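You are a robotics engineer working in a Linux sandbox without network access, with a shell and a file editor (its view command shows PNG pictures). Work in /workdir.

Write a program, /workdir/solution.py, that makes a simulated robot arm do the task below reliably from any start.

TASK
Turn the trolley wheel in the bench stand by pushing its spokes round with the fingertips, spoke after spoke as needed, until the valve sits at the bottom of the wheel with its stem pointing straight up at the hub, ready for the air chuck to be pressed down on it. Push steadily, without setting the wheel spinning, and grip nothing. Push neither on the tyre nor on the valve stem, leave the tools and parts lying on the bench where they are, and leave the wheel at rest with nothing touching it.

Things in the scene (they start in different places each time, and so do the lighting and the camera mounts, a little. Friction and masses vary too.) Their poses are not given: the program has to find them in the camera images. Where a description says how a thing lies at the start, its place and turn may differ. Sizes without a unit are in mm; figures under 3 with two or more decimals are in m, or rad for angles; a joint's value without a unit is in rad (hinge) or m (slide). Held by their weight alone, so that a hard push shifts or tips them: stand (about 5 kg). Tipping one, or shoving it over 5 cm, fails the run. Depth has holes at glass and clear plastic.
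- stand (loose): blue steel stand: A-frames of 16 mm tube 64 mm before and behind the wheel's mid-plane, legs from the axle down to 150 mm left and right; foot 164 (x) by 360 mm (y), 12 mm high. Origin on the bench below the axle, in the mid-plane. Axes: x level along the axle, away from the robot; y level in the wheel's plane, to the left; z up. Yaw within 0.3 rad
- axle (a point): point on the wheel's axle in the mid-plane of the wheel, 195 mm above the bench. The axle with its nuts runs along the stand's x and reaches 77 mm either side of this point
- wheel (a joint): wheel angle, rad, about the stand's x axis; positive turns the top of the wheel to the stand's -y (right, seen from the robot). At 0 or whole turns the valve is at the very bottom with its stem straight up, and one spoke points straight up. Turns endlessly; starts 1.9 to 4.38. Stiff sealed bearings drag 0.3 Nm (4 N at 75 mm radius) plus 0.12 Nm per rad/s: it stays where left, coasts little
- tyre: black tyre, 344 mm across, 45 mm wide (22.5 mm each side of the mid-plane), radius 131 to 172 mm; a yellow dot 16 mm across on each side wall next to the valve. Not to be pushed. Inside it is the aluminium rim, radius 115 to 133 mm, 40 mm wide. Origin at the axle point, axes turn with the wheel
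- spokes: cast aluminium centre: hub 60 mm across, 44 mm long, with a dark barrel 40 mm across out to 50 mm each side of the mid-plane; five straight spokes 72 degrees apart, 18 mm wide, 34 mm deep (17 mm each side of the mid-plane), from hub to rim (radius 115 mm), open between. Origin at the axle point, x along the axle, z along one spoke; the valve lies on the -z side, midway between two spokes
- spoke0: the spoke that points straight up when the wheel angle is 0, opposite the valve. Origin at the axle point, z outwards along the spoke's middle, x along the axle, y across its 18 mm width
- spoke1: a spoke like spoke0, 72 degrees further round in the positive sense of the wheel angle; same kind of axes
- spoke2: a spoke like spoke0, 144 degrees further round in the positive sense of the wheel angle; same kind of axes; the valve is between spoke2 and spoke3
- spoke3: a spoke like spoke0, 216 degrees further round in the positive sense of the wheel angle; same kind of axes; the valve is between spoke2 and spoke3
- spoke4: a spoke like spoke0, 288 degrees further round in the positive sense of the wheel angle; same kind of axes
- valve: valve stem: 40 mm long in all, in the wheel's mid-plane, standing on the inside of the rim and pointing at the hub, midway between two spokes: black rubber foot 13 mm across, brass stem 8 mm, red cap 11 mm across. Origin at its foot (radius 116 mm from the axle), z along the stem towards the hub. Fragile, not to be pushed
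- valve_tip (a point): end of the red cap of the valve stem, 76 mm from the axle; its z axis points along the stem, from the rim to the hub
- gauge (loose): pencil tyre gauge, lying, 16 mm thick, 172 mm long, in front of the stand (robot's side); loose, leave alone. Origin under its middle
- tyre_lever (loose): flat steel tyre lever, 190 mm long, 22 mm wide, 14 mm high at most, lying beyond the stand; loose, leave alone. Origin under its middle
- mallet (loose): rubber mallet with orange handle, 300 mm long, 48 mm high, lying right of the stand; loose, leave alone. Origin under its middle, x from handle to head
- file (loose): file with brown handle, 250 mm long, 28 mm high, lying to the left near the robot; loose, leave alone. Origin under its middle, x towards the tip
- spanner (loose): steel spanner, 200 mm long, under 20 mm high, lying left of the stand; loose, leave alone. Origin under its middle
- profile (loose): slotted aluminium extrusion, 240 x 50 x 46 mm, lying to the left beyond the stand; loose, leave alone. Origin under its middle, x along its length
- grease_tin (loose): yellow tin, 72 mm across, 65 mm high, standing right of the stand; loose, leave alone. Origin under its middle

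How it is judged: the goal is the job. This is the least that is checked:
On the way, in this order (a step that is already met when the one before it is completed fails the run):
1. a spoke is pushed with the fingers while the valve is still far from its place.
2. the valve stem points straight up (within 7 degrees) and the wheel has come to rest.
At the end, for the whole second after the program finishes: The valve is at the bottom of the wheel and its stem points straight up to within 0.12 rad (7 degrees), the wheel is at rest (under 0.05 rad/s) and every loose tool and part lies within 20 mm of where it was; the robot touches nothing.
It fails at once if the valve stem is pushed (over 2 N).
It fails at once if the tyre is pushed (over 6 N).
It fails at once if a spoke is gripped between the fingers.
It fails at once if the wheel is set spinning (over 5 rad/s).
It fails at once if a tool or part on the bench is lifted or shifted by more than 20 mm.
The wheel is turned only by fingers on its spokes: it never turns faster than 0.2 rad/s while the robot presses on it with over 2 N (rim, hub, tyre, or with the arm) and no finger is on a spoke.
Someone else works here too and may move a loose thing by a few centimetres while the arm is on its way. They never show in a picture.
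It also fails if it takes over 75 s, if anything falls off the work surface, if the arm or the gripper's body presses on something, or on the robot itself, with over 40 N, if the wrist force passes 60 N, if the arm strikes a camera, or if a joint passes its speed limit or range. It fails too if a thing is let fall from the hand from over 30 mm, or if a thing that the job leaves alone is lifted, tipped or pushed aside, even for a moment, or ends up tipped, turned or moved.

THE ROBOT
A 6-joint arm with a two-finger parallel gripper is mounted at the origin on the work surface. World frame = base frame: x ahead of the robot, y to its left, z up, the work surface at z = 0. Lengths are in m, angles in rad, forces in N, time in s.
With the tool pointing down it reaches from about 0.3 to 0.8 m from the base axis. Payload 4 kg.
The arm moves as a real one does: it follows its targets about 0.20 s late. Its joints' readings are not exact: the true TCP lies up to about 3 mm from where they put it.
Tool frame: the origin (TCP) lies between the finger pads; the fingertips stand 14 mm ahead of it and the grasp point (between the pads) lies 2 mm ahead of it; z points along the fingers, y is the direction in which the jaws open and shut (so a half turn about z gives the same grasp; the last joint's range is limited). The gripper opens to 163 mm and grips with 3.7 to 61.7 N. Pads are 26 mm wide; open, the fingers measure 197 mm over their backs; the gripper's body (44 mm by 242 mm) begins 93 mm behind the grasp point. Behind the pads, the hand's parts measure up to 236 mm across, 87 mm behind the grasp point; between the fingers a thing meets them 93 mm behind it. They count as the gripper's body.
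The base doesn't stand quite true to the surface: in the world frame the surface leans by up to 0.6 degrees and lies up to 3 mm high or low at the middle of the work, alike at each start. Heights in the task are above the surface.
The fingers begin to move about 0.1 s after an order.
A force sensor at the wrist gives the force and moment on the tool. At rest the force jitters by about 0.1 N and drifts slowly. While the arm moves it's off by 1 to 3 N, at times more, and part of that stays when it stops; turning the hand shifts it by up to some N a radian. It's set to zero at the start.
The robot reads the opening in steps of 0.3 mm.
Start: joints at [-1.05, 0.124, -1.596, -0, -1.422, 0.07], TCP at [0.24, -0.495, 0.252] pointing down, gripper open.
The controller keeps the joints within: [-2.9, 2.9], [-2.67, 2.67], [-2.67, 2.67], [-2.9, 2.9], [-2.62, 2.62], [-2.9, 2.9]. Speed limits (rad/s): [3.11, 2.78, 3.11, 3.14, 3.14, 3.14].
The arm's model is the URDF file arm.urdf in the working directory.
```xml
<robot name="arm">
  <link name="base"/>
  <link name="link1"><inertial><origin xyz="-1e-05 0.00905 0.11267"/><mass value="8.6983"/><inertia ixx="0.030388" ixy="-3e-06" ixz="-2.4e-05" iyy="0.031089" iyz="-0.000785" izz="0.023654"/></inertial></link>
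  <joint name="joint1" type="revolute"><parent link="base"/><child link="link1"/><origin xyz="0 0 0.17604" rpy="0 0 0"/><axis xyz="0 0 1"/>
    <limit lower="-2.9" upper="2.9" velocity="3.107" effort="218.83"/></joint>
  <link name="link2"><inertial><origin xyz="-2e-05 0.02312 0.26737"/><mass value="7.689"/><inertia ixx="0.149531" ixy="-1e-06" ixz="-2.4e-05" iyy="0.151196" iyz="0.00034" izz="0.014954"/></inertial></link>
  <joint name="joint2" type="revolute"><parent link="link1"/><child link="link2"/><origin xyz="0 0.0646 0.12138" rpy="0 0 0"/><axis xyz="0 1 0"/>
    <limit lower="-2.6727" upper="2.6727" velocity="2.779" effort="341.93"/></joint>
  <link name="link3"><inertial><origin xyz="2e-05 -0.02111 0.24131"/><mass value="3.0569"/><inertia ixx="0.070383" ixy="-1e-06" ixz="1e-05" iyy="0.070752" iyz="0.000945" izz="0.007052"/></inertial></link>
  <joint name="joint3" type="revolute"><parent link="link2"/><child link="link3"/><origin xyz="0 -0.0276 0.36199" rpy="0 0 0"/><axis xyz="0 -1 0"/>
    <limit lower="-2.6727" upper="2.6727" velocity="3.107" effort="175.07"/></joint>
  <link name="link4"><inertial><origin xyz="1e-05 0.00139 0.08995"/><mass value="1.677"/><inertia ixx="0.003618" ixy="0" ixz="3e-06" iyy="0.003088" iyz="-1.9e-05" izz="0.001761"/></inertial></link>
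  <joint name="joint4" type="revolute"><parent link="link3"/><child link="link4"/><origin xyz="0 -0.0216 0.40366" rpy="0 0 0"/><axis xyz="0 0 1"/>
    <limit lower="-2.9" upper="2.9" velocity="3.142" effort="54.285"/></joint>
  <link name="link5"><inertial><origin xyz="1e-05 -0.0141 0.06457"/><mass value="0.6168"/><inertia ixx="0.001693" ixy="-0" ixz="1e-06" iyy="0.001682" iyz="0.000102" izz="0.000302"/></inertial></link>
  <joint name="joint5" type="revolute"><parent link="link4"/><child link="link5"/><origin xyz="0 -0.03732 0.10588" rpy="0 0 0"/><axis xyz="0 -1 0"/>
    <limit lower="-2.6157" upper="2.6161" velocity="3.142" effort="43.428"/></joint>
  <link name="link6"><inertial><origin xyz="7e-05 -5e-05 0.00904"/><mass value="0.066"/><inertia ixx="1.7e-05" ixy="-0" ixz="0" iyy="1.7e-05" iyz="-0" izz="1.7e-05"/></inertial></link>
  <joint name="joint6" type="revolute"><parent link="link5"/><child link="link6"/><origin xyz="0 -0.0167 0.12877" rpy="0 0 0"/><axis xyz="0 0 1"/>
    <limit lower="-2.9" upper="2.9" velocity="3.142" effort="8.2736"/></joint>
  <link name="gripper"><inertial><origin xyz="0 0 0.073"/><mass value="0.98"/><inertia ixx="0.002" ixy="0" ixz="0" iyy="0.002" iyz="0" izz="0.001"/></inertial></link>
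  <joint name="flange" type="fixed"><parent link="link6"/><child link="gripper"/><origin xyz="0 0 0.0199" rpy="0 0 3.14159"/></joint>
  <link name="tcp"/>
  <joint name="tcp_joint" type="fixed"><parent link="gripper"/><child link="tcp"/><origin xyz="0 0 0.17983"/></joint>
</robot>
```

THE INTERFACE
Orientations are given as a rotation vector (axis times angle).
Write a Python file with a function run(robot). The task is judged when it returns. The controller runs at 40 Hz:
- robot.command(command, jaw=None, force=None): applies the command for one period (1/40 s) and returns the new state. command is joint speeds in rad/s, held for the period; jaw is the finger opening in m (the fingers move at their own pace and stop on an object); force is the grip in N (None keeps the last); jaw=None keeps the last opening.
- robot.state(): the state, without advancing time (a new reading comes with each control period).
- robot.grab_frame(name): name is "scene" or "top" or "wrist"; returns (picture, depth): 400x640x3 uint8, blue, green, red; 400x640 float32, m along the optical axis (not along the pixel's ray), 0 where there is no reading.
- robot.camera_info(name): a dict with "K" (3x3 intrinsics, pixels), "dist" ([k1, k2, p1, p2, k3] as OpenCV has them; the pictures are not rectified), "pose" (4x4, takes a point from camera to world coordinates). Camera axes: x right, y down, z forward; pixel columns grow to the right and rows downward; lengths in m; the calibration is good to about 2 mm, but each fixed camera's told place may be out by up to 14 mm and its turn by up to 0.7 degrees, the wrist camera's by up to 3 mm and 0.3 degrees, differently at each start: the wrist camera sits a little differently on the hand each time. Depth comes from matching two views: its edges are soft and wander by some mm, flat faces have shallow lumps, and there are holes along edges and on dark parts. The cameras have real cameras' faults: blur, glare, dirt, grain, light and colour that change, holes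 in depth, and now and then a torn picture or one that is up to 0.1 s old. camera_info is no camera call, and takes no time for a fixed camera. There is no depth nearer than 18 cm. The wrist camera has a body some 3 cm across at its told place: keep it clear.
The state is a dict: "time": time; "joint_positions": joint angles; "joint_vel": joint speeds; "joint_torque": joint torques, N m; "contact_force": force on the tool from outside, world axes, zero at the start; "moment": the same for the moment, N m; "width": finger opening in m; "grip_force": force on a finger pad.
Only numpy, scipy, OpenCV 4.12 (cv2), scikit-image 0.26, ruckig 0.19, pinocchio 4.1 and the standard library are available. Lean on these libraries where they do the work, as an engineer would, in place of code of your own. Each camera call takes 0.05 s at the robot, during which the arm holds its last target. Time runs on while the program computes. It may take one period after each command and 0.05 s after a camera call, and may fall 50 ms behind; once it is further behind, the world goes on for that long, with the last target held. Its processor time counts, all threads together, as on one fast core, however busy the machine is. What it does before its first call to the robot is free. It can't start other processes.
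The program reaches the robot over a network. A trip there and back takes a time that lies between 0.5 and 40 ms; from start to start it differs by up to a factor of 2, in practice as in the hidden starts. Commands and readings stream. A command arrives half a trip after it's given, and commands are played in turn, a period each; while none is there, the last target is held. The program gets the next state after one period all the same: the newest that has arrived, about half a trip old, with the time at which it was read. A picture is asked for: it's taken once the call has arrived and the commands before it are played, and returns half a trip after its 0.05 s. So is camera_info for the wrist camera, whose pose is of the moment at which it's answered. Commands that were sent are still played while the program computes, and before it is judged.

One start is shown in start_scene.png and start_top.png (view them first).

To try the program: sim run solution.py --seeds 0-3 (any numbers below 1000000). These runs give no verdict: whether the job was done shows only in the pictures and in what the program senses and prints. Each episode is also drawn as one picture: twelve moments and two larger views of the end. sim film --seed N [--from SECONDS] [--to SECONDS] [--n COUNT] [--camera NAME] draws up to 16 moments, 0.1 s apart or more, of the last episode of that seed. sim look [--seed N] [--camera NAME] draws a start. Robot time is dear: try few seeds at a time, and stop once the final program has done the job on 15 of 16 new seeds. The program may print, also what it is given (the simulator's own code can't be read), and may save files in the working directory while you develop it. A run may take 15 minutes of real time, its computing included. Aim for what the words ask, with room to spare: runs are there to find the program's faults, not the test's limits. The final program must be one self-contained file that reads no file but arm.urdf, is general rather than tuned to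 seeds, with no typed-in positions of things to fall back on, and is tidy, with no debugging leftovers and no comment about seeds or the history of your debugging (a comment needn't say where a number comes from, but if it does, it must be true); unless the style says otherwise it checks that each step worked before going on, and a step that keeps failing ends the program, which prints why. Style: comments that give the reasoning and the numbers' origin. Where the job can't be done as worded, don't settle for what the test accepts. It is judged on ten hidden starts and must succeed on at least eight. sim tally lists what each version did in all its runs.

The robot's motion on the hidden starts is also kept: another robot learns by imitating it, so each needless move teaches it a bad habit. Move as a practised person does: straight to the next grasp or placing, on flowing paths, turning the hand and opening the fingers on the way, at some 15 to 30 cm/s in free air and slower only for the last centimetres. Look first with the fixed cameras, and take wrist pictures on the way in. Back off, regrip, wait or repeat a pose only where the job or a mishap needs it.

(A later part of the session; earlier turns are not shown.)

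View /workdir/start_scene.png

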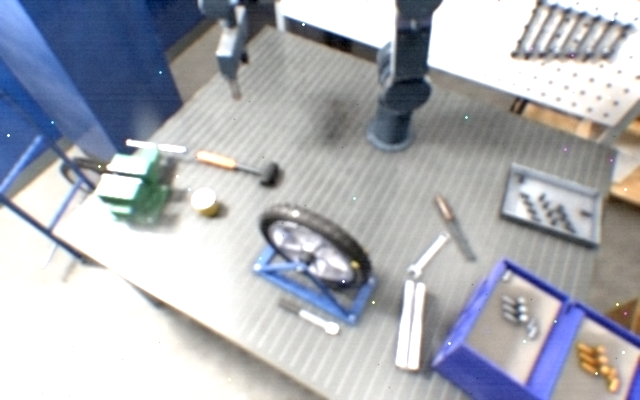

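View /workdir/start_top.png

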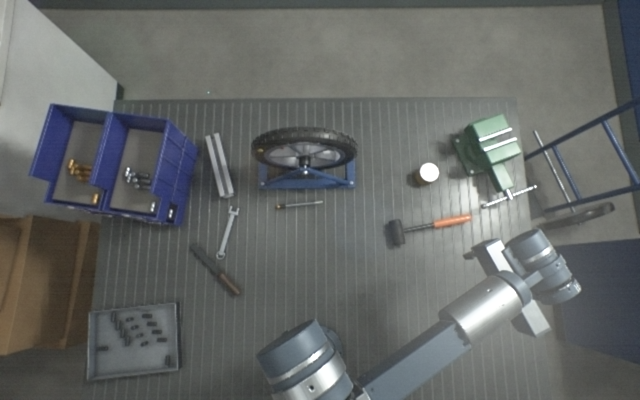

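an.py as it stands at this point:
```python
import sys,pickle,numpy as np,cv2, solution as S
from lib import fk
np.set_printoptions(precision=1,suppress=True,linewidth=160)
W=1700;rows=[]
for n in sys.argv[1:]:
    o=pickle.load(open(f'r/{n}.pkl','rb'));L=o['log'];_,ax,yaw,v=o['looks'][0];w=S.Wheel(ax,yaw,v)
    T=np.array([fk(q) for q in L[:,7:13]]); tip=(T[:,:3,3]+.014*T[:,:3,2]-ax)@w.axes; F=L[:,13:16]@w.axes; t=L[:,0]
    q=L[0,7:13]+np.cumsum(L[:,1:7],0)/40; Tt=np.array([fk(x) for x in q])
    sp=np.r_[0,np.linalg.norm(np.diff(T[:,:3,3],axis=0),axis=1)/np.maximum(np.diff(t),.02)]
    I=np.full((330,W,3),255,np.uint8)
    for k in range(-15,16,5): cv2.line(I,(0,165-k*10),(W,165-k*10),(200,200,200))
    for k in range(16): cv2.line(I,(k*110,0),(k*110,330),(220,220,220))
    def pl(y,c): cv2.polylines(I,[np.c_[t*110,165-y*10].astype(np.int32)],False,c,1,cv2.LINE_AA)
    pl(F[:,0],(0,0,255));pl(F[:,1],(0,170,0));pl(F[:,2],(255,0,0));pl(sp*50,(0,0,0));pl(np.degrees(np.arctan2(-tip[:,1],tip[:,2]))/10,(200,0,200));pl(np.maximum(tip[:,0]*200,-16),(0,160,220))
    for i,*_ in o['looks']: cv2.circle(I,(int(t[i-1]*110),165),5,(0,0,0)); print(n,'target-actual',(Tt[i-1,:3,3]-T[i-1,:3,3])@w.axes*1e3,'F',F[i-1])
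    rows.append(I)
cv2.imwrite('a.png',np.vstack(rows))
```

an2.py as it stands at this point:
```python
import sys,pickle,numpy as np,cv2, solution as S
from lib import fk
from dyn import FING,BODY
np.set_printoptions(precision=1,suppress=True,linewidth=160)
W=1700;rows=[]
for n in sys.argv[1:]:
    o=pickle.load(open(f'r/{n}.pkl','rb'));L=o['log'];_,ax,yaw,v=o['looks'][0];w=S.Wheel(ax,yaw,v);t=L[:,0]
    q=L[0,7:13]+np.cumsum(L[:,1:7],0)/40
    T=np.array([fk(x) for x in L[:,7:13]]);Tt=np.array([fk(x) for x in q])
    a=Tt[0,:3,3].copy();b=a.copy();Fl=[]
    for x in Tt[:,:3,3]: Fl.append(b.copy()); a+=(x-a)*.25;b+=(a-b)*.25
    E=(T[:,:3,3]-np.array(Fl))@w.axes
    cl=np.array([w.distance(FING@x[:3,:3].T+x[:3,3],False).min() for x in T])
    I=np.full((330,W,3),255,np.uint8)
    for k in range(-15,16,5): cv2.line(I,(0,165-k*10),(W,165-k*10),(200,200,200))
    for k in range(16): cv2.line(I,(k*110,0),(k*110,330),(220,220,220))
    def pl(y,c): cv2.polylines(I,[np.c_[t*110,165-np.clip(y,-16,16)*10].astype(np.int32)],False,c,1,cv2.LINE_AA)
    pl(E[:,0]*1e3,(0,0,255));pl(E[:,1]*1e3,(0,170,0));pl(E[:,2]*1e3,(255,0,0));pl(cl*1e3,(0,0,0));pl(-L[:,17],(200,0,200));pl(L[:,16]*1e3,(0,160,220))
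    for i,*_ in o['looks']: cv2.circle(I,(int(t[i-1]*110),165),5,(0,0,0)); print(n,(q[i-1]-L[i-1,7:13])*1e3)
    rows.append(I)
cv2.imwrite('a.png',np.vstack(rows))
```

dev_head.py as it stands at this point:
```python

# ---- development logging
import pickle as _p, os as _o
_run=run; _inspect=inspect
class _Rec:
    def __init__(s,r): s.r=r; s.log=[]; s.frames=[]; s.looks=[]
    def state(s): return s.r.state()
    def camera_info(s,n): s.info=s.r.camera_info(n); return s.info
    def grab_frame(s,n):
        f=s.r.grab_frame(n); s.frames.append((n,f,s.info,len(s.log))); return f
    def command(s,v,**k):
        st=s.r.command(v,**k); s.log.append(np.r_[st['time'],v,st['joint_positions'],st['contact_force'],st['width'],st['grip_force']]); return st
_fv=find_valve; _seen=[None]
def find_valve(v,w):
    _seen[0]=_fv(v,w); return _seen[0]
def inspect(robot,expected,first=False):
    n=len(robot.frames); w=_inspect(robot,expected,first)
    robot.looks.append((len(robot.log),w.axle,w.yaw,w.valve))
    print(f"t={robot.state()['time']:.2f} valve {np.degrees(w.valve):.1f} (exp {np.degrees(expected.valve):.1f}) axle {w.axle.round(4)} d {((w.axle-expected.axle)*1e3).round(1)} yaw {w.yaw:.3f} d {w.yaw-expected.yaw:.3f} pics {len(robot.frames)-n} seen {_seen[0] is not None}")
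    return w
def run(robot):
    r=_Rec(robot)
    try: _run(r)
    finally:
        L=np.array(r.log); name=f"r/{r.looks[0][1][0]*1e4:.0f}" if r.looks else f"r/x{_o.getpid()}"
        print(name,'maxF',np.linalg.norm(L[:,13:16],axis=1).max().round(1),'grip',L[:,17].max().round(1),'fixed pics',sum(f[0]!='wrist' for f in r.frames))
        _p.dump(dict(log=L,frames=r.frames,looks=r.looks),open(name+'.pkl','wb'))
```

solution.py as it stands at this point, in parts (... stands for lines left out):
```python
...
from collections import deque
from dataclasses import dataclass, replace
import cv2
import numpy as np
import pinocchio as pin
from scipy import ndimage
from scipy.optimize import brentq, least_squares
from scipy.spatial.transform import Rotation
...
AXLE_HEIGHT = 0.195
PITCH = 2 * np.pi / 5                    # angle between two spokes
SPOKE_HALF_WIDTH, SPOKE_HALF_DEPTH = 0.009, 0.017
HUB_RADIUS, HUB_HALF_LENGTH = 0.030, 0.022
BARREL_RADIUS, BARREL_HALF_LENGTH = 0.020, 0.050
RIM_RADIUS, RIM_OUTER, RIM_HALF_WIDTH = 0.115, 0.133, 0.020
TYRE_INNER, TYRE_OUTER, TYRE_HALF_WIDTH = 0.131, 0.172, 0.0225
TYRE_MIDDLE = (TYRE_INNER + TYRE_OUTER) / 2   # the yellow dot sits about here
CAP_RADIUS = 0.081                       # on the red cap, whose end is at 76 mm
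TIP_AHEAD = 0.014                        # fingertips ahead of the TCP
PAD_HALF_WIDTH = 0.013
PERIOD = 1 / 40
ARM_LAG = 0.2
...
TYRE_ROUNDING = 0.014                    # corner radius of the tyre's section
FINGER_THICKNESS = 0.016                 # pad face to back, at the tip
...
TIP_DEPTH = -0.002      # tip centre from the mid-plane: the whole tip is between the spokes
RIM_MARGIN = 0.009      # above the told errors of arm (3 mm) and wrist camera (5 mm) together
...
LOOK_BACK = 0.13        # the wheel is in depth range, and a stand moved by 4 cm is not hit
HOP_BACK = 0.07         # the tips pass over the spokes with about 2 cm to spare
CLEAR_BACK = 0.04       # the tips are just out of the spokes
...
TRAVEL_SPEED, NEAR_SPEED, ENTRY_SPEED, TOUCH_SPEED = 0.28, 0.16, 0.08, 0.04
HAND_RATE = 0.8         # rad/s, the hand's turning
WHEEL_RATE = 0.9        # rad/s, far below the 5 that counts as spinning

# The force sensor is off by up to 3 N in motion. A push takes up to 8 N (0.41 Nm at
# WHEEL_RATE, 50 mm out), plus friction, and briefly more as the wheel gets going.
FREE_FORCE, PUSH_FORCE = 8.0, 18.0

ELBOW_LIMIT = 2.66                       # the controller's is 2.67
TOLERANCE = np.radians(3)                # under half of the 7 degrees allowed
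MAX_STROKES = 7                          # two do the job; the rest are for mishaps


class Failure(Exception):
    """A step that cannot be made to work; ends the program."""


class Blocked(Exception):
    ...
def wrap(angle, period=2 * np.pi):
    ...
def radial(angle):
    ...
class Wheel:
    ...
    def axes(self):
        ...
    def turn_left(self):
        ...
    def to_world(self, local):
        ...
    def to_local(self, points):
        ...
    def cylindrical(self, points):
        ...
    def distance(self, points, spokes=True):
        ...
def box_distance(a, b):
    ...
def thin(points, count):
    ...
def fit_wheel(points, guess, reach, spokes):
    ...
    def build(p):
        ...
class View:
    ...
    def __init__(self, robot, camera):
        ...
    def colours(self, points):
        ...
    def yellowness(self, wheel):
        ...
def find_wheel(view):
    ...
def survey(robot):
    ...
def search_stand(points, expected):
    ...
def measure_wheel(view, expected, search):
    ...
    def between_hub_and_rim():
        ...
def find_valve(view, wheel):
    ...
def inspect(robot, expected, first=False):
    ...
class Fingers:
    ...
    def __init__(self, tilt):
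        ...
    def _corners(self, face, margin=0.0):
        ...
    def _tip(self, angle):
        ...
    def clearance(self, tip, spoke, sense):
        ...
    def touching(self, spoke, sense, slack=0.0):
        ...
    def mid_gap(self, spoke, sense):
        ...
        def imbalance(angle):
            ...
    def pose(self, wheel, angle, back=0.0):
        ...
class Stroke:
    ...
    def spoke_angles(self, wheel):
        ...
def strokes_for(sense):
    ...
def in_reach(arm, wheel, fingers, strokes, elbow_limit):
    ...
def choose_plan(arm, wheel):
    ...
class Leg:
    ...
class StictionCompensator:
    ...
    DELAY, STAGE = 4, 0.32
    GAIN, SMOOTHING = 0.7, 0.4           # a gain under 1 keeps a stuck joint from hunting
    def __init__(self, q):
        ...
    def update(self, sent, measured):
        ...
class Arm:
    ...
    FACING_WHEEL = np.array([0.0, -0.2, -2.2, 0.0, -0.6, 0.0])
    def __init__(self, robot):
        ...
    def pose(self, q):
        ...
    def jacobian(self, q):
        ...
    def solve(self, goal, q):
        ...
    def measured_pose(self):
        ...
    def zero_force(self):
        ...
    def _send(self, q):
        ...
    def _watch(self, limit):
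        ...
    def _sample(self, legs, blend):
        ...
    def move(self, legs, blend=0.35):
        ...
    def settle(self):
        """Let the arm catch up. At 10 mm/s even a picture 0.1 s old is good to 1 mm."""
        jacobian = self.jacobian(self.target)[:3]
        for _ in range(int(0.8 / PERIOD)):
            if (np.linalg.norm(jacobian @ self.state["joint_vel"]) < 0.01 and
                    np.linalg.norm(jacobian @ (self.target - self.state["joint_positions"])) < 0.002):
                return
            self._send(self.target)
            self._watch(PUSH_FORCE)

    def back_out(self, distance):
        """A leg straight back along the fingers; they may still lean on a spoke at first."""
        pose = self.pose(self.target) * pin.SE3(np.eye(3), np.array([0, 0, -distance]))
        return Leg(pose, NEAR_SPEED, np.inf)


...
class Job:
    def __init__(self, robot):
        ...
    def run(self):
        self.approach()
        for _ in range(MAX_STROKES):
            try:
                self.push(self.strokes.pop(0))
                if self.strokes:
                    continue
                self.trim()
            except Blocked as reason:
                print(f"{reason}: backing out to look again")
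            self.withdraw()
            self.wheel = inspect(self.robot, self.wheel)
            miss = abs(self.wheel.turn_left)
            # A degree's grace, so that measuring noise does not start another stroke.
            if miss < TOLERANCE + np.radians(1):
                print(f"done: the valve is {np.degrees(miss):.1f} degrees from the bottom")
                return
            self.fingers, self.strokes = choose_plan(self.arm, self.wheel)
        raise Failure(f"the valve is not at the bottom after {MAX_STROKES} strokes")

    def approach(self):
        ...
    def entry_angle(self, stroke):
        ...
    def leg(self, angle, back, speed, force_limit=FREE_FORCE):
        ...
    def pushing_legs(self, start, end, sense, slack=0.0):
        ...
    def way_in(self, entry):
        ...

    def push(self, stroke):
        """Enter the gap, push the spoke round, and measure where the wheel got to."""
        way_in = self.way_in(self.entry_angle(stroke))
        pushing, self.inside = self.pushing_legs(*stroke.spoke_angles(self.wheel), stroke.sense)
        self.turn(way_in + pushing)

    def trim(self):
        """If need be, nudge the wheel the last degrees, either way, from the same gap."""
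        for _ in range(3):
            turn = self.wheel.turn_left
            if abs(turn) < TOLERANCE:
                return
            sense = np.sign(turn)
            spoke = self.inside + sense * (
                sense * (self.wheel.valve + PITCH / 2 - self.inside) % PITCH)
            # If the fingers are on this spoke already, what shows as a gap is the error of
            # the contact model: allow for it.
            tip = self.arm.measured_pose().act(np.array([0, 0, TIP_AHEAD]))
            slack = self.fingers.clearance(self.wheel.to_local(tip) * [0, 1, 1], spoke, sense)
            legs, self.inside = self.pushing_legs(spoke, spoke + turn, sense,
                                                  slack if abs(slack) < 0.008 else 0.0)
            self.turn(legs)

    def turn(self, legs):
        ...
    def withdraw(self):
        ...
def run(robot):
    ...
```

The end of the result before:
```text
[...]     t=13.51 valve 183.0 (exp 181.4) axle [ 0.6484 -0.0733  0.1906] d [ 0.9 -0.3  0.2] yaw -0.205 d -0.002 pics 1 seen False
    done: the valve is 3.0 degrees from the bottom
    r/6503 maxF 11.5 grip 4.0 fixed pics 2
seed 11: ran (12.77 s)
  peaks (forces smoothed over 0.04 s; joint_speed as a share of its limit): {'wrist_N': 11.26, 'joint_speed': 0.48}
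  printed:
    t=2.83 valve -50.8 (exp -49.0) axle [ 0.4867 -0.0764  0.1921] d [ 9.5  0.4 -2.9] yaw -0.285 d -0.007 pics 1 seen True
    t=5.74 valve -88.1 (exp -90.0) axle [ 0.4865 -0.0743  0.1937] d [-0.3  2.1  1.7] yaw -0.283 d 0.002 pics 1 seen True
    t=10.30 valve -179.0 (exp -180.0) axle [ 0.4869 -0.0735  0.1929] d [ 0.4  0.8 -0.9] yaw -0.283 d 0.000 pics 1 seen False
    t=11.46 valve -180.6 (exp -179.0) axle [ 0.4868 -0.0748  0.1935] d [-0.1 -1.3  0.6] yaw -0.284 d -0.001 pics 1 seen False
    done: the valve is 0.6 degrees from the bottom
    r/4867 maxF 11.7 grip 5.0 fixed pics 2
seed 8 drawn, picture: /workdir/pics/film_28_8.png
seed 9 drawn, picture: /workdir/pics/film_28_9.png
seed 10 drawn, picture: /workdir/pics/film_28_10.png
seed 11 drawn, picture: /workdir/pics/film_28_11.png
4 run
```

```bash
cd /workdir; sed -i 's/a+=(x-a)\*.25;b+=(a-b)\*.25/Dq=globals().get("Dq",[])+[x];a+=(Dq[max(0,len(Fl)-4)-len(Fl)]-a)*.32;b+=(a-b)*.32/' an2.py; python an2.py 6483 6225 6503 4867 >/dev/null; cp a.png b.png; python an.py 6483 6225 6503 4867
```

View /workdir/a.png

View /workdir/b.png

```text
6483 target-actual [ 2.8 -1.7 -1.2] F [1.1 0.1 0.3]
6483 target-actual [-0.6 -0.4 -2.7] F [0.3 4.5 2.5]
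6483 target-actual [-1.2  0.2 -2. ] F [2.9 3.8 2.7]
6483 target-actual [-0.7  0.   0.9] F [1.4 0.3 0.4]
6225 target-actual [2.3 0.5 1.3] F [-0.3  0.9 -0.6]
6225 target-actual [-0.9  0.1 -2.9] F [0.2 5.5 0.6]
6225 target-actual [-0.9  0.5 -3.1] F [0.8 4.2 2.6]
6225 target-actual [-0.6  0.1 -0.4] F [-0.2  1.   0.1]
6503 target-actual [ 1.7 -0.8 -2.1] F [ 0.4 -0.2  0. ]
6503 target-actual [-2.6  0.2 -5.9] F [ 2.5 -0.6  5.7]
6503 target-actual [-2.1 -0.2 -5.1] F [4.2 1.9 3.5]
6503 target-actual [-0.8 -0.  -0.9] F [ 0.6 -0.5 -0.1]
4867 target-actual [ 0.9  2.8 -0.7] F [-0.4 -0.  -0.1]
4867 target-actual [-1.1  0.7 -4.4] F [-0.5 -5.4  0.3]
4867 target-actual [-1.7 -0.2 -6.1] F [ 0.6 -5.6  2.4]
4867 target-actual [-0.7 -0.1  0.9] F [-0.3  0.2  0.5]
```

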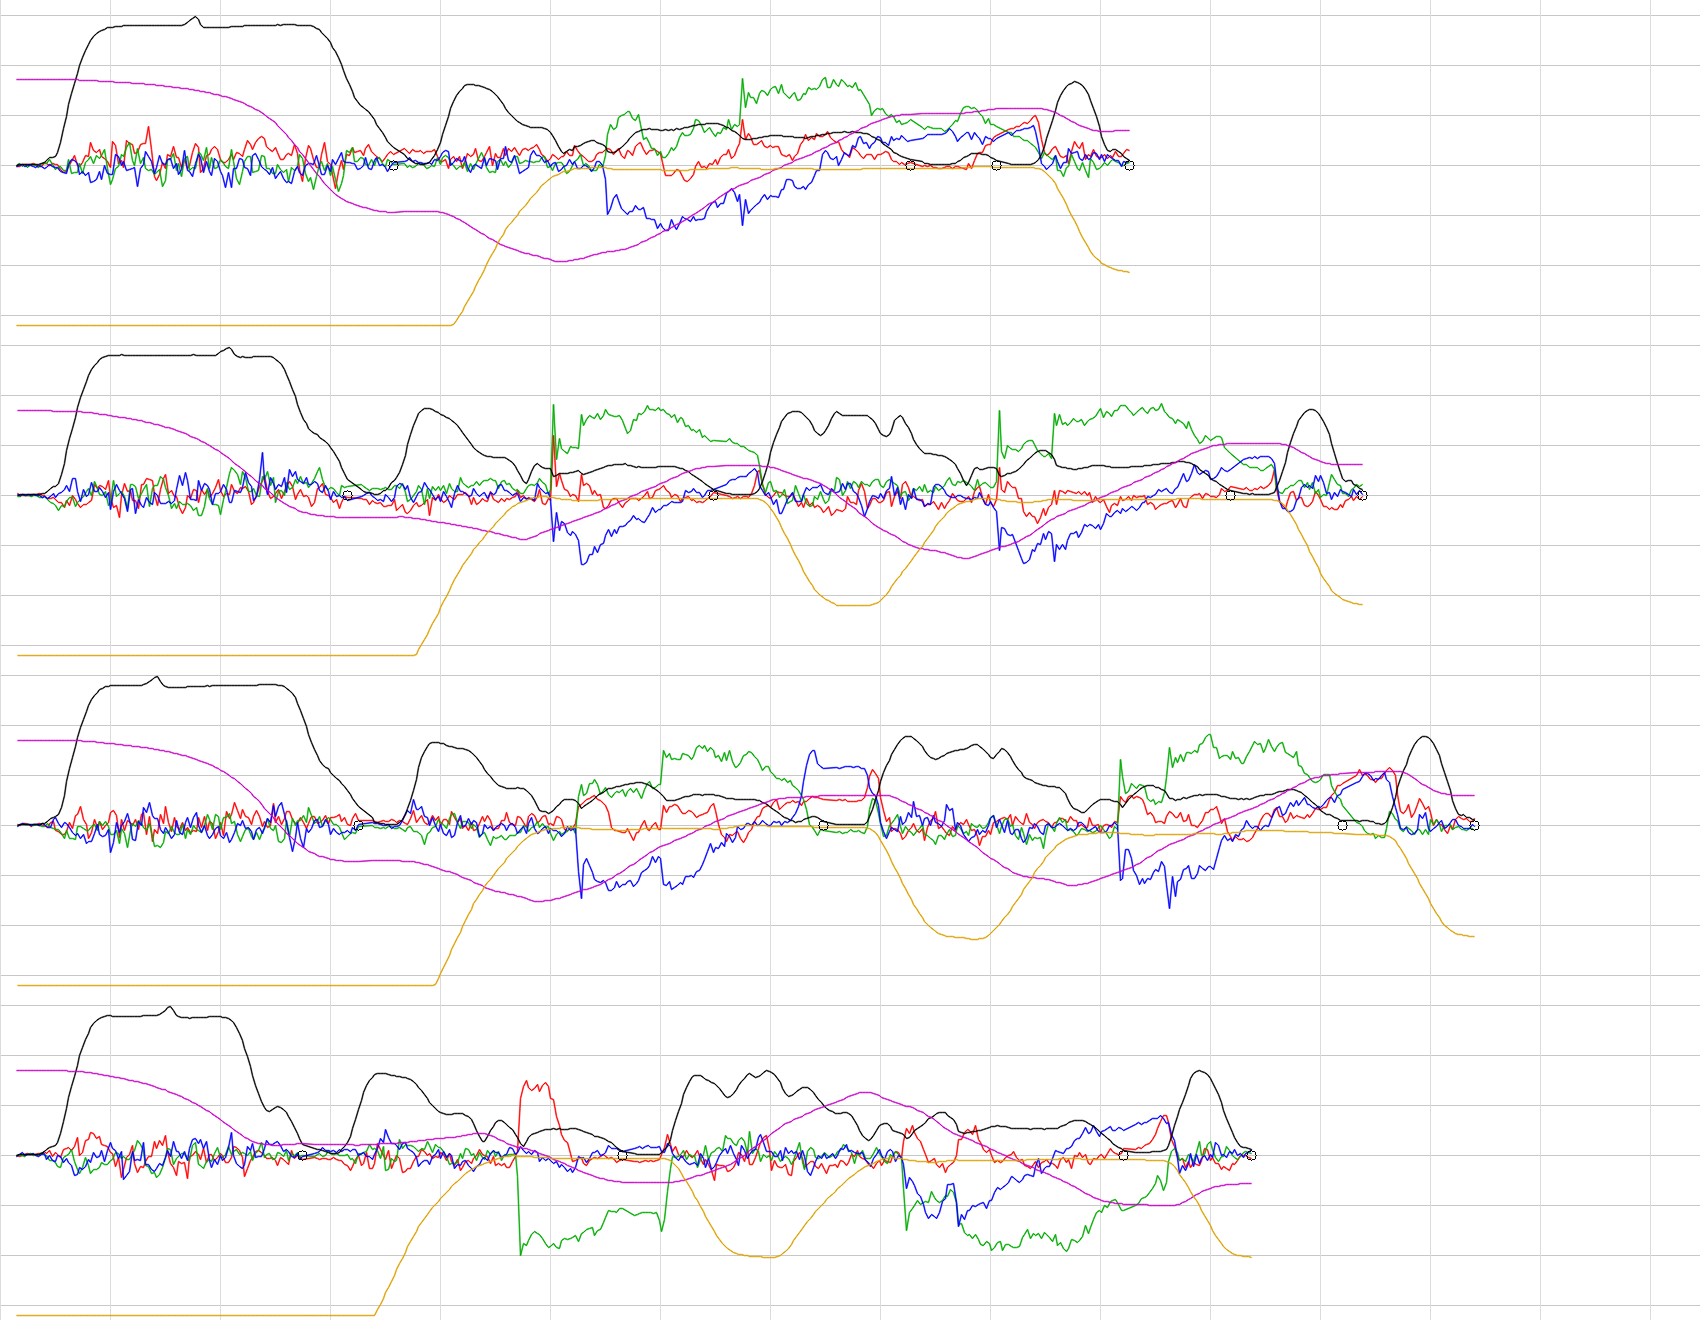

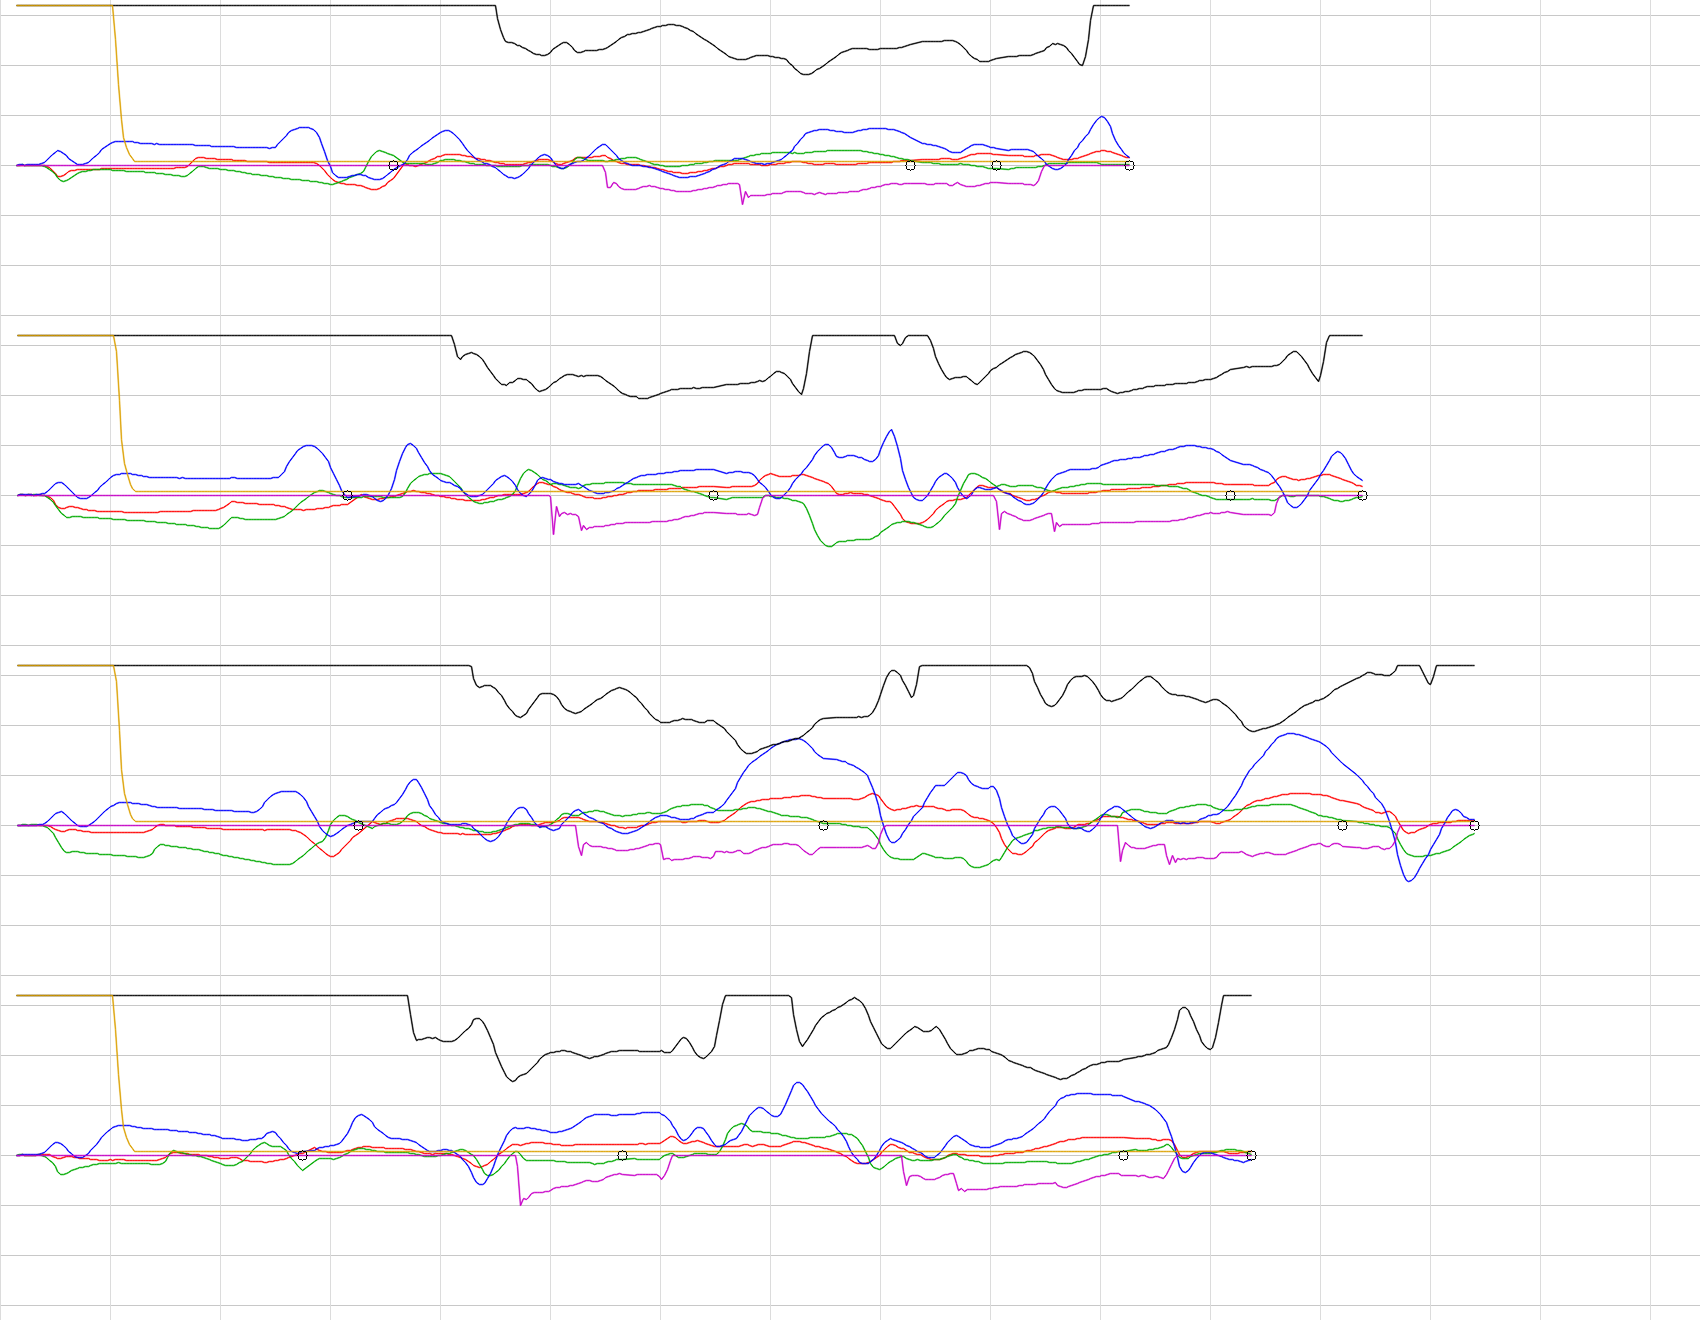

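```bash
cd /workdir; python - <<'E'
s=open('solution.py').read()
def rep(a,b):
    global s
    assert s.count(a)==1,(a,s.count(a)); s=s.replace(a,b)
rep('''MAX_STROKES''' + ''' = 7 ''','''RUN_ON = np.radians(1)                   # measured: the arm creeps on while a picture is taken
MAX_STROKES = 7 ''')
rep('''                self.push(self.strokes.pop(0))
''','''                stroke = self.strokes.pop(0)
                self.push(stroke)
''')
rep("self.trim()","self.trim(stroke.sense)")
rep("def trim(self):","def trim(self, sense):")
rep("turn = self.wheel.turn_left\n","turn = self.wheel.turn_left - sense * RUN_ON\n")
rep('''            # A degree's grace, so that measuring noise does not start another stroke.
            if miss < TOLERANCE + np.radians(1):''','''            # Some grace, so that a near miss does not start a whole new stroke.
            if miss < 1.5 * TOLERANCE:''')
open('solution.py','w').write(s)
h=open('dev_head.py').read()
h=h.replace("    try: _run(r)\n","""    try:
        _run(r)
        f=[x for x in r.frames if x[0]=='scene'][0]
        class F:
            camera_info=lambda s,n:f[2]
            grab_frame=lambda s,n:f[1]
        a=find_wheel(View(F(),'scene')); v=View(robot,'scene'); b=fit_wheel(v.points[np.linalg.norm(v.points-a.axle,axis=1)<.2],a,.012,False); a=fit_wheel((p:=View(F(),'scene').points)[np.linalg.norm(p-a.axle,axis=1)<.2],a,.012,False); y=v.yellowness(b)
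        print('scene: stand shift',((b.axle-a.axle)*1e3).round(1),round(b.yaw-a.yaw,3),'dot',y.argmax(),y.max().round(1),'near bottom',150+y[150:210].argmax(),y[150:210].max().round(1))
""")
open('dev_head.py','w').write(h)
E
cat solution.py dev_head.py > dev.py && sim run dev.py --seeds 0-7 | grep -v drawn
```

```text
seed 0: ran (11.02 s)
  peaks (forces smoothed over 0.04 s; joint_speed as a share of its limit): {'wrist_N': 9.13, 'joint_speed': 0.28}
  printed:
    t=3.34 valve 44.0 (exp 45.0) axle [ 0.6525 -0.0909  0.1931] d [ 0.3 -2.6 -1.9] yaw -0.283 d 0.013 pics 1 seen True
    t=8.47 valve 180.2 (exp 180.0) axle [ 0.6505 -0.0907  0.192 ] d [-2.   0.2 -1.2] yaw -0.282 d 0.002 pics 1 seen False
    t=9.64 valve 181.7 (exp 180.2) axle [ 0.6511 -0.0907  0.192 ] d [ 0.7 -0.   0.1] yaw -0.283 d -0.001 pics 1 seen False
    done: the valve is 1.7 degrees from the bottom
    scene: stand shift [ 0.  -0.8  0.6] 0.0 dot 142 30.0 near bottom 186 13.0
    r/6525 maxF 12.7 grip 4.2 fixed pics 2
seed 1: ran (14.27 s)
  peaks (forces smoothed over 0.04 s; joint_speed as a share of its limit): {'wrist_N': 9.44, 'joint_speed': 0.22}
  printed:
    t=3.51 valve -27.5 (exp -27.0) axle [0.7095 0.1102 0.1931] d [ -1.2 -13.2  -1.9] yaw 0.274 d 0.003 pics 1 seen True
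    t=6.96 valve -88.3 (exp -90.0) axle [0.7093 0.1128 0.195 ] d [-0.2  2.5  1.9] yaw 0.273 d -0.002 pics 1 seen True
    t=11.71 valve -179.7 (exp -180.0) axle [0.7097 0.1132 0.1942] d [ 0.4  0.5 -0.8] yaw 0.270 d -0.003 pics 1 seen False
    t=12.88 valve -180.2 (exp -179.7) axle [0.7098 0.1121 0.1953] d [ 0.1 -1.2  1.1] yaw 0.271 d 0.001 pics 1 seen False
    done: the valve is 0.2 degrees from the bottom
    scene: stand shift [-0.4 -0.4  0.1] -0.01 dot 178 22.2 near bottom 178 22.2
    r/7095 maxF 11.0 grip 4.2 fixed pics 2
seed 2: ran (14.48 s)
  peaks (forces smoothed over 0.04 s; joint_speed as a share of its limit): {'wrist_N': 9.61, 'joint_speed': 0.26}
  printed:
    t=3.63 valve 13.5 (exp 14.0) axle [ 0.7025 -0.015   0.1931] d [-4.6 -9.6 -1.9] yaw -0.247 d -0.015 pics 1 seen True
    t=7.27 valve 88.5 (exp 90.0) axle [ 0.7018 -0.0151  0.1926] d [-0.8 -0.1 -0.5] yaw -0.245 d 0.002 pics 1 seen True
    t=11.93 valve 178.4 (exp 180.0) axle [ 0.7015 -0.0155  0.1925] d [-0.3 -0.4 -0.1] yaw -0.242 d 0.003 pics 1 seen False
    t=13.11 valve 181.3 (exp 178.4) axle [ 0.702  -0.0152  0.1927] d [0.6 0.3 0.2] yaw -0.244 d -0.002 pics 1 seen False
    done: the valve is 1.3 degrees from the bottom
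    scene: stand shift [-0.5 -0.1 -0.5] -0.003 dot 159 23.7 near bottom 159 23.7
    r/7025 maxF 13.0 grip 4.6 fixed pics 2
seed 3: ran (10.07 s)
  peaks (forces smoothed over 0.04 s; joint_speed as a share of its limit): {'wrist_N': 8.65, 'joint_speed': 0.23}
  printed:
    t=2.95 valve -58.3 (exp -58.0) axle [ 0.6734 -0.0179  0.195 ] d [-6.5 -0.3 -0. ] yaw 0.054 d 0.008 pics 1 seen True
    t=7.50 valve -177.4 (exp -180.0) axle [ 0.6751 -0.0155  0.1963] d [1.8 2.4 1.3] yaw 0.054 d -0.001 pics 1 seen False
    t=8.71 valve -179.3 (exp -177.4) axle [ 0.675  -0.0162  0.1971] d [-0.2 -0.7  0.8] yaw 0.052 d -0.001 pics 1 seen False
    done: the valve is 0.7 degrees from the bottom
    scene: stand shift [0.2 0.7 0.7] 0.0 dot 166 35.3 near bottom 166 35.3
    r/6734 maxF 10.6 grip 3.8 fixed pics 2
seed 4: ran (14.66 s)
  peaks (forces smoothed over 0.04 s; joint_speed as a share of its limit): {'wrist_N': 9.32, 'joint_speed': 0.28}
  printed:
    t=3.83 valve 14.3 (exp 14.0) axle [0.7067 0.065  0.1929] d [10.4  4.2 -2.1] yaw -0.246 d 0.017 pics 1 seen True
    t=7.47 valve 88.2 (exp 90.0) axle [0.705  0.0649 0.1926] d [-1.7 -0.1 -0.3] yaw -0.244 d 0.002 pics 1 seen True
    t=12.11 valve 179.2 (exp 180.0) axle [0.7049 0.0651 0.1923] d [-0.2  0.3 -0.3] yaw -0.244 d 0.001 pics 1 seen False
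    t=13.28 valve 179.8 (exp 179.2) axle [0.7054 0.0651 0.1923] d [ 0.5  0.  -0. ] yaw -0.245 d -0.001 pics 1 seen False
    done: the valve is 0.2 degrees from the bottom
    scene: stand shift [-0.4 -0.6  0.8] -0.003 dot 141 13.0 near bottom 183 1.8
    r/7067 maxF 9.8 grip 3.4 fixed pics 2
seed 5: ran (12.15 s)
  peaks (forces smoothed over 0.04 s; joint_speed as a share of its limit): {'wrist_N': 8.5, 'joint_speed': 0.28}
  printed:
    t=3.49 valve 42.1 (exp 43.0) axle [0.6696 0.0015 0.1951] d [1.5 2.5 0.1] yaw -0.032 d 0.002 pics 1 seen True
    t=9.15 valve 179.9 (exp 180.0) axle [0.6689 0.0011 0.1941] d [-0.8 -0.4 -1. ] yaw -0.031 d 0.001 pics 1 seen False
    t=10.78 valve 180.2 (exp 179.9) axle [0.6693 0.0007 0.1936] d [ 0.5 -0.4 -0.5] yaw -0.030 d 0.001 pics 1 seen False
    done: the valve is 0.2 degrees from the bottom
    scene: stand shift [-0.2  0.8  0.3] 0.001 dot 166 25.9 near bottom 166 25.9
    r/6696 maxF 11.5 grip 3.5 fixed pics 2
seed 6: ran (10.68 s)
  peaks (forces smoothed over 0.04 s; joint_speed as a share of its limit): {'wrist_N': 8.69, 'joint_speed': 0.37}
  printed:
    t=3.60 valve 68.6 (exp 67.0) axle [0.5824 0.0581 0.197 ] d [-4.3 -1.8  2. ] yaw -0.072 d -0.009 pics 1 seen True
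    t=8.13 valve 177.8 (exp 180.0) axle [0.5814 0.0574 0.1961] d [-1.  -0.6 -0.9] yaw -0.069 d 0.004 pics 1 seen False
    t=9.31 valve 178.2 (exp 177.8) axle [0.5816 0.0574 0.1961] d [ 0.3 -0.1 -0. ] yaw -0.070 d -0.001 pics 1 seen False
    done: the valve is 1.8 degrees from the bottom
    scene: stand shift [ 0.2  1.7 -0.7] -0.004 dot 140 12.4 near bottom 166 8.6
    r/5824 maxF 11.4 grip 4.1 fixed pics 2
seed 7: ran (14.24 s)
  peaks (forces smoothed over 0.04 s; joint_speed as a share of its limit): {'wrist_N': 9.45, 'joint_speed': 0.32}
  printed:
    t=3.66 valve -28.9 (exp -28.0) axle [0.6652 0.1498 0.1938] d [ 8.  -4.9 -1.2] yaw -0.158 d 0.002 pics 1 seen True
    t=7.06 valve -89.0 (exp -90.0) axle [0.6649 0.1506 0.1952] d [-0.4  0.8  1.4] yaw -0.160 d -0.002 pics 1 seen True
    t=11.66 valve -178.7 (exp -180.0) axle [0.6654 0.1506 0.1949] d [ 0.5  0.  -0.3] yaw -0.162 d -0.003 pics 1 seen False
    t=12.86 valve -178.6 (exp -178.7) axle [0.6654 0.1503 0.1951] d [ 0.  -0.4  0.2] yaw -0.163 d -0.000 pics 1 seen False
    done: the valve is 1.4 degrees from the bottom
    scene: stand shift [-0.3 -0.5  0.4] -0.004 dot 171 29.2 near bottom 171 29.2
    r/6652 maxF 10.6 grip 3.6 fixed pics 2
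8 run
```

```bash
cd /workdir; python - <<'E'
s=open('solution.py').read()
def rep(a,b):
    global s
    assert s.count(a)==1,(a,s.count(a)); s=s.replace(a,b)
a=s.index("        jacobian = self.jacobian(self.target)[:3]"); b=s.index("    def back_out")
s=s[:a]+'''        jacobian = self.jacobian(self.target)[:3]
        for _ in range(int(0.8 / PERIOD)):
            speed = np.linalg.norm(jacobian @ self.state["joint_vel"])
            miss = np.linalg.norm(jacobian @ (self.target - self.state["joint_positions"]))
            if speed < 0.01 and miss < 0.002:
                break
            self._send(self.target)
            self._watch(PUSH_FORCE)
        # An offset left standing during the picture would push the wheel further.
        self.stiction.offset[:] = 0
        self._send(self.target)

'''+s[b:]
open('solution.py','w').write(s)
E
cat > inj.py <<'E'

_survey=survey; _mode=[0]; _run2=run; _sf=strokes_for; _w=Arm._watch; _n=[0]; _job=[None]; _ji=Job.__init__
def _init(s,r): _ji(s,r); _job[0]=s
Job.__init__=_init
def survey(robot):
    w=_survey(robot); v=np.degrees(w.valve)
    _mode[0]=m=0 if abs(v-45)<5 else 1 if abs(v+27)<5 else 2 if abs(v-14)<5 else 3
    print('mode',m)
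    if m==0: w=replace(w,axle=w.axle+[.035,.025,0])
    if m==1: w=replace(w,valve=w.valve+1.0,axle=w.axle+[-.03,-.03,0])
    return w
def strokes_for(sense):
    a,b=_sf(sense)
    if _mode[0]==3 and _n[0]<400 and not hasattr(_sf,'d'): _sf.d=1; b=replace(b,goal=np.pi+sense*.15)
    return [a,b]
def _watch(s,limit):
    _n[0]+=1
    if _mode[0]==2 and (_n[0]==170 or (s.leg.turned>.9 and not hasattr(s,'x') and _job[0].wheel.valve>1.3)):
        if _n[0]!=170: s.x=1
        limit=-1
    _w(s,limit)
Arm._watch=_watch
def run(robot):
    _run2(robot); j=_job[0]; a=j.arm; a.robot=robot; a.state=robot.state()
    f=Fingers(np.radians(30)); p=pin.SE3(j.wheel.axes@f.axes,j.wheel.to_world(np.array([-.17,-np.sign(j.wheel.valve)*.06,.0])))
    p=pin.SE3(j.wheel.axes@j.fingers.axes,j.wheel.to_world(np.array([-.20,-np.sign(j.wheel.valve)*.10,.03])))
    a.move([Leg(p,.2,30)]); a.settle(); cv2.imwrite(f'r/end{_mode[0]}.png',robot.grab_frame('wrist')[0])
E
cat solution.py dev_head.py inj.py > dev2.py && sim run dev2.py --seeds 0-3 | grep -v drawn; python -c "
import cv2,numpy as np
I=[cv2.imread(f'r/end{i}.png') for i in range(4)];I=[np.zeros((400,640,3),np.uint8) if i is None else i for i in I];cv2.imwrite('a.png',np.vstack([np.hstack(I[:2]),np.hstack(I[2:])]))"
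```

View /workdir/a.png

```text
seed 0: stopped at 10.84 s: the program stopped with an error, or used up its computing time (10.84 s)
  peaks (forces smoothed over 0.04 s; joint_speed as a share of its limit): {'wrist_N': 9.08, 'joint_speed': 0.27}
  printed:
    Traceback (most recent call last):
      File "/workdir/dev2.py", line 783, in run
        a.move([Leg(p,.2,30)]); a.settle(); cv2.imwrite(f'r/end{_mode[0]}.png',robot.grab_frame('wrist')[0])
        ~~~~~~^^^^^^^^^^^^^^^^
      File "/workdir/dev2.py", line 568, in move
        raise Failure("the path leaves the arm's reach")
    program.Failure: the path leaves the arm's reach
    mode 0
    t=3.47 valve 44.0 (exp 45.0) axle [ 0.6522 -0.0911  0.1934] d [-35.  -27.9  -1.6] yaw -0.286 d 0.010 pics 1 seen True
    t=8.62 valve 180.2 (exp 180.0) axle [ 0.6505 -0.0904  0.1922] d [-1.7  0.8 -1.2] yaw -0.282 d 0.004 pics 1 seen False
    t=9.84 valve 180.5 (exp 180.2) axle [ 0.6511 -0.0905  0.192 ] d [ 0.6 -0.1 -0.2] yaw -0.282 d -0.001 pics 1 seen False
    done: the valve is 0.5 degrees from the bottom
    scene: stand shift [ 0.  -1.5  1.2] 0.003 dot 142 25.1 near bottom 196 1.6
    r/6522 maxF 12.8 grip 4.3 fixed pics 2
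seed 1: ran (16.52 s)
  peaks (forces smoothed over 0.04 s; joint_speed as a share of its limit): {'wrist_N': 9.39, 'joint_speed': 0.25}
  printed:
    mode 1
    t=3.61 valve -27.2 (exp 30.3) axle [0.7095 0.1119 0.1941] d [28.9 18.4 -0.9] yaw 0.273 d 0.001 pics 1 seen True
    t=7.51 valve -88.5 (exp -90.0) axle [0.7095 0.1125 0.1949] d [-0.   0.6  0.8] yaw 0.272 d -0.001 pics 1 seen True
    t=12.31 valve -180.0 (exp -180.0) axle [0.7097 0.1132 0.1945] d [ 0.2  0.8 -0.3] yaw 0.271 d -0.001 pics 1 seen False
    t=13.56 valve -179.9 (exp -180.0) axle [0.7095 0.1122 0.1948] d [-0.2 -1.1  0.3] yaw 0.271 d 0.000 pics 1 seen False
    done: the valve is 0.1 degrees from the bottom
    scene: stand shift [-0.1 -0.3  0.4] -0.008 dot 178 23.8 near bottom 178 23.8
    r/7095 maxF 11.0 grip 4.3 fixed pics 2
seed 2: ran (21.72 s)
  peaks (forces smoothed over 0.04 s; joint_speed as a share of its limit): {'wrist_N': 9.69, 'joint_speed': 0.26}
  printed:
    mode 2
    t=3.63 valve 13.5 (exp 14.0) axle [ 0.7025 -0.015   0.1931] d [-4.6 -9.6 -1.9] yaw -0.247 d -0.015 pics 1 seen True
    the hand met 1 N: backing out to look again
    t=5.74 valve 13.4 (exp 13.5) axle [ 0.7025 -0.0153  0.193 ] d [-0.  -0.3 -0. ] yaw -0.247 d -0.000 pics 1 seen True
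    t=9.43 valve 88.6 (exp 90.0) axle [ 0.7018 -0.0152  0.1925] d [-0.7  0.1 -0.5] yaw -0.245 d 0.001 pics 1 seen True
    the hand met 8 N: backing out to look again
    t=14.63 valve 143.1 (exp 141.5) axle [ 0.7022 -0.0153  0.1925] d [ 0.4 -0.1 -0.1] yaw -0.245 d -0.000 pics 1 seen False
    t=17.14 valve 178.9 (exp 180.0) axle [ 0.7014 -0.0154  0.1924] d [-0.7 -0.1 -0. ] yaw -0.243 d 0.002 pics 1 seen False
    t=18.32 valve 180.0 (exp 178.9) axle [ 0.7019 -0.0157  0.1926] d [ 0.4 -0.3  0.2] yaw -0.244 d -0.001 pics 1 seen False
    done: the valve is 0.0 degrees from the bottom
    scene: stand shift [-0.8 -1.1  0.6] 0.005 dot 140 14.9 near bottom 159 4.0
    r/7025 maxF 14.2 grip 4.8 fixed pics 2
seed 3: ran (14.38 s)
  peaks (forces smoothed over 0.04 s; joint_speed as a share of its limit): {'wrist_N': 8.64, 'joint_speed': 0.23}
  printed:
    mode 3
    t=2.95 valve -58.3 (exp -58.0) axle [ 0.6734 -0.0179  0.195 ] d [-6.5 -0.3 -0. ] yaw 0.054 d 0.008 pics 1 seen True
    t=7.72 valve -188.1 (exp -188.6) axle [ 0.6749 -0.0153  0.1968] d [1.5 2.6 1.9] yaw 0.052 d -0.002 pics 1 seen False
    t=9.41 valve -180.1 (exp -179.0) axle [ 0.6748 -0.0159  0.1967] d [-0.1 -0.6 -0.1] yaw 0.054 d 0.002 pics 1 seen False
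    t=11.12 valve -180.1 (exp -180.1) axle [ 0.6748 -0.0165  0.1967] d [ 0.  -0.6  0. ] yaw 0.052 d -0.002 pics 1 seen False
    done: the valve is 0.1 degrees from the bottom
    scene: stand shift [-0.5  0.4 -0.1] -0.006 dot 166 29.7 near bottom 166 29.7
    r/6734 maxF 10.6 grip 3.8 fixed pics 2
4 run
[ WARN:0@0.022] global loadsave.cpp:275 findDecoder imread_('r/end0.png'): can't open/read file: check file path/integrity
```

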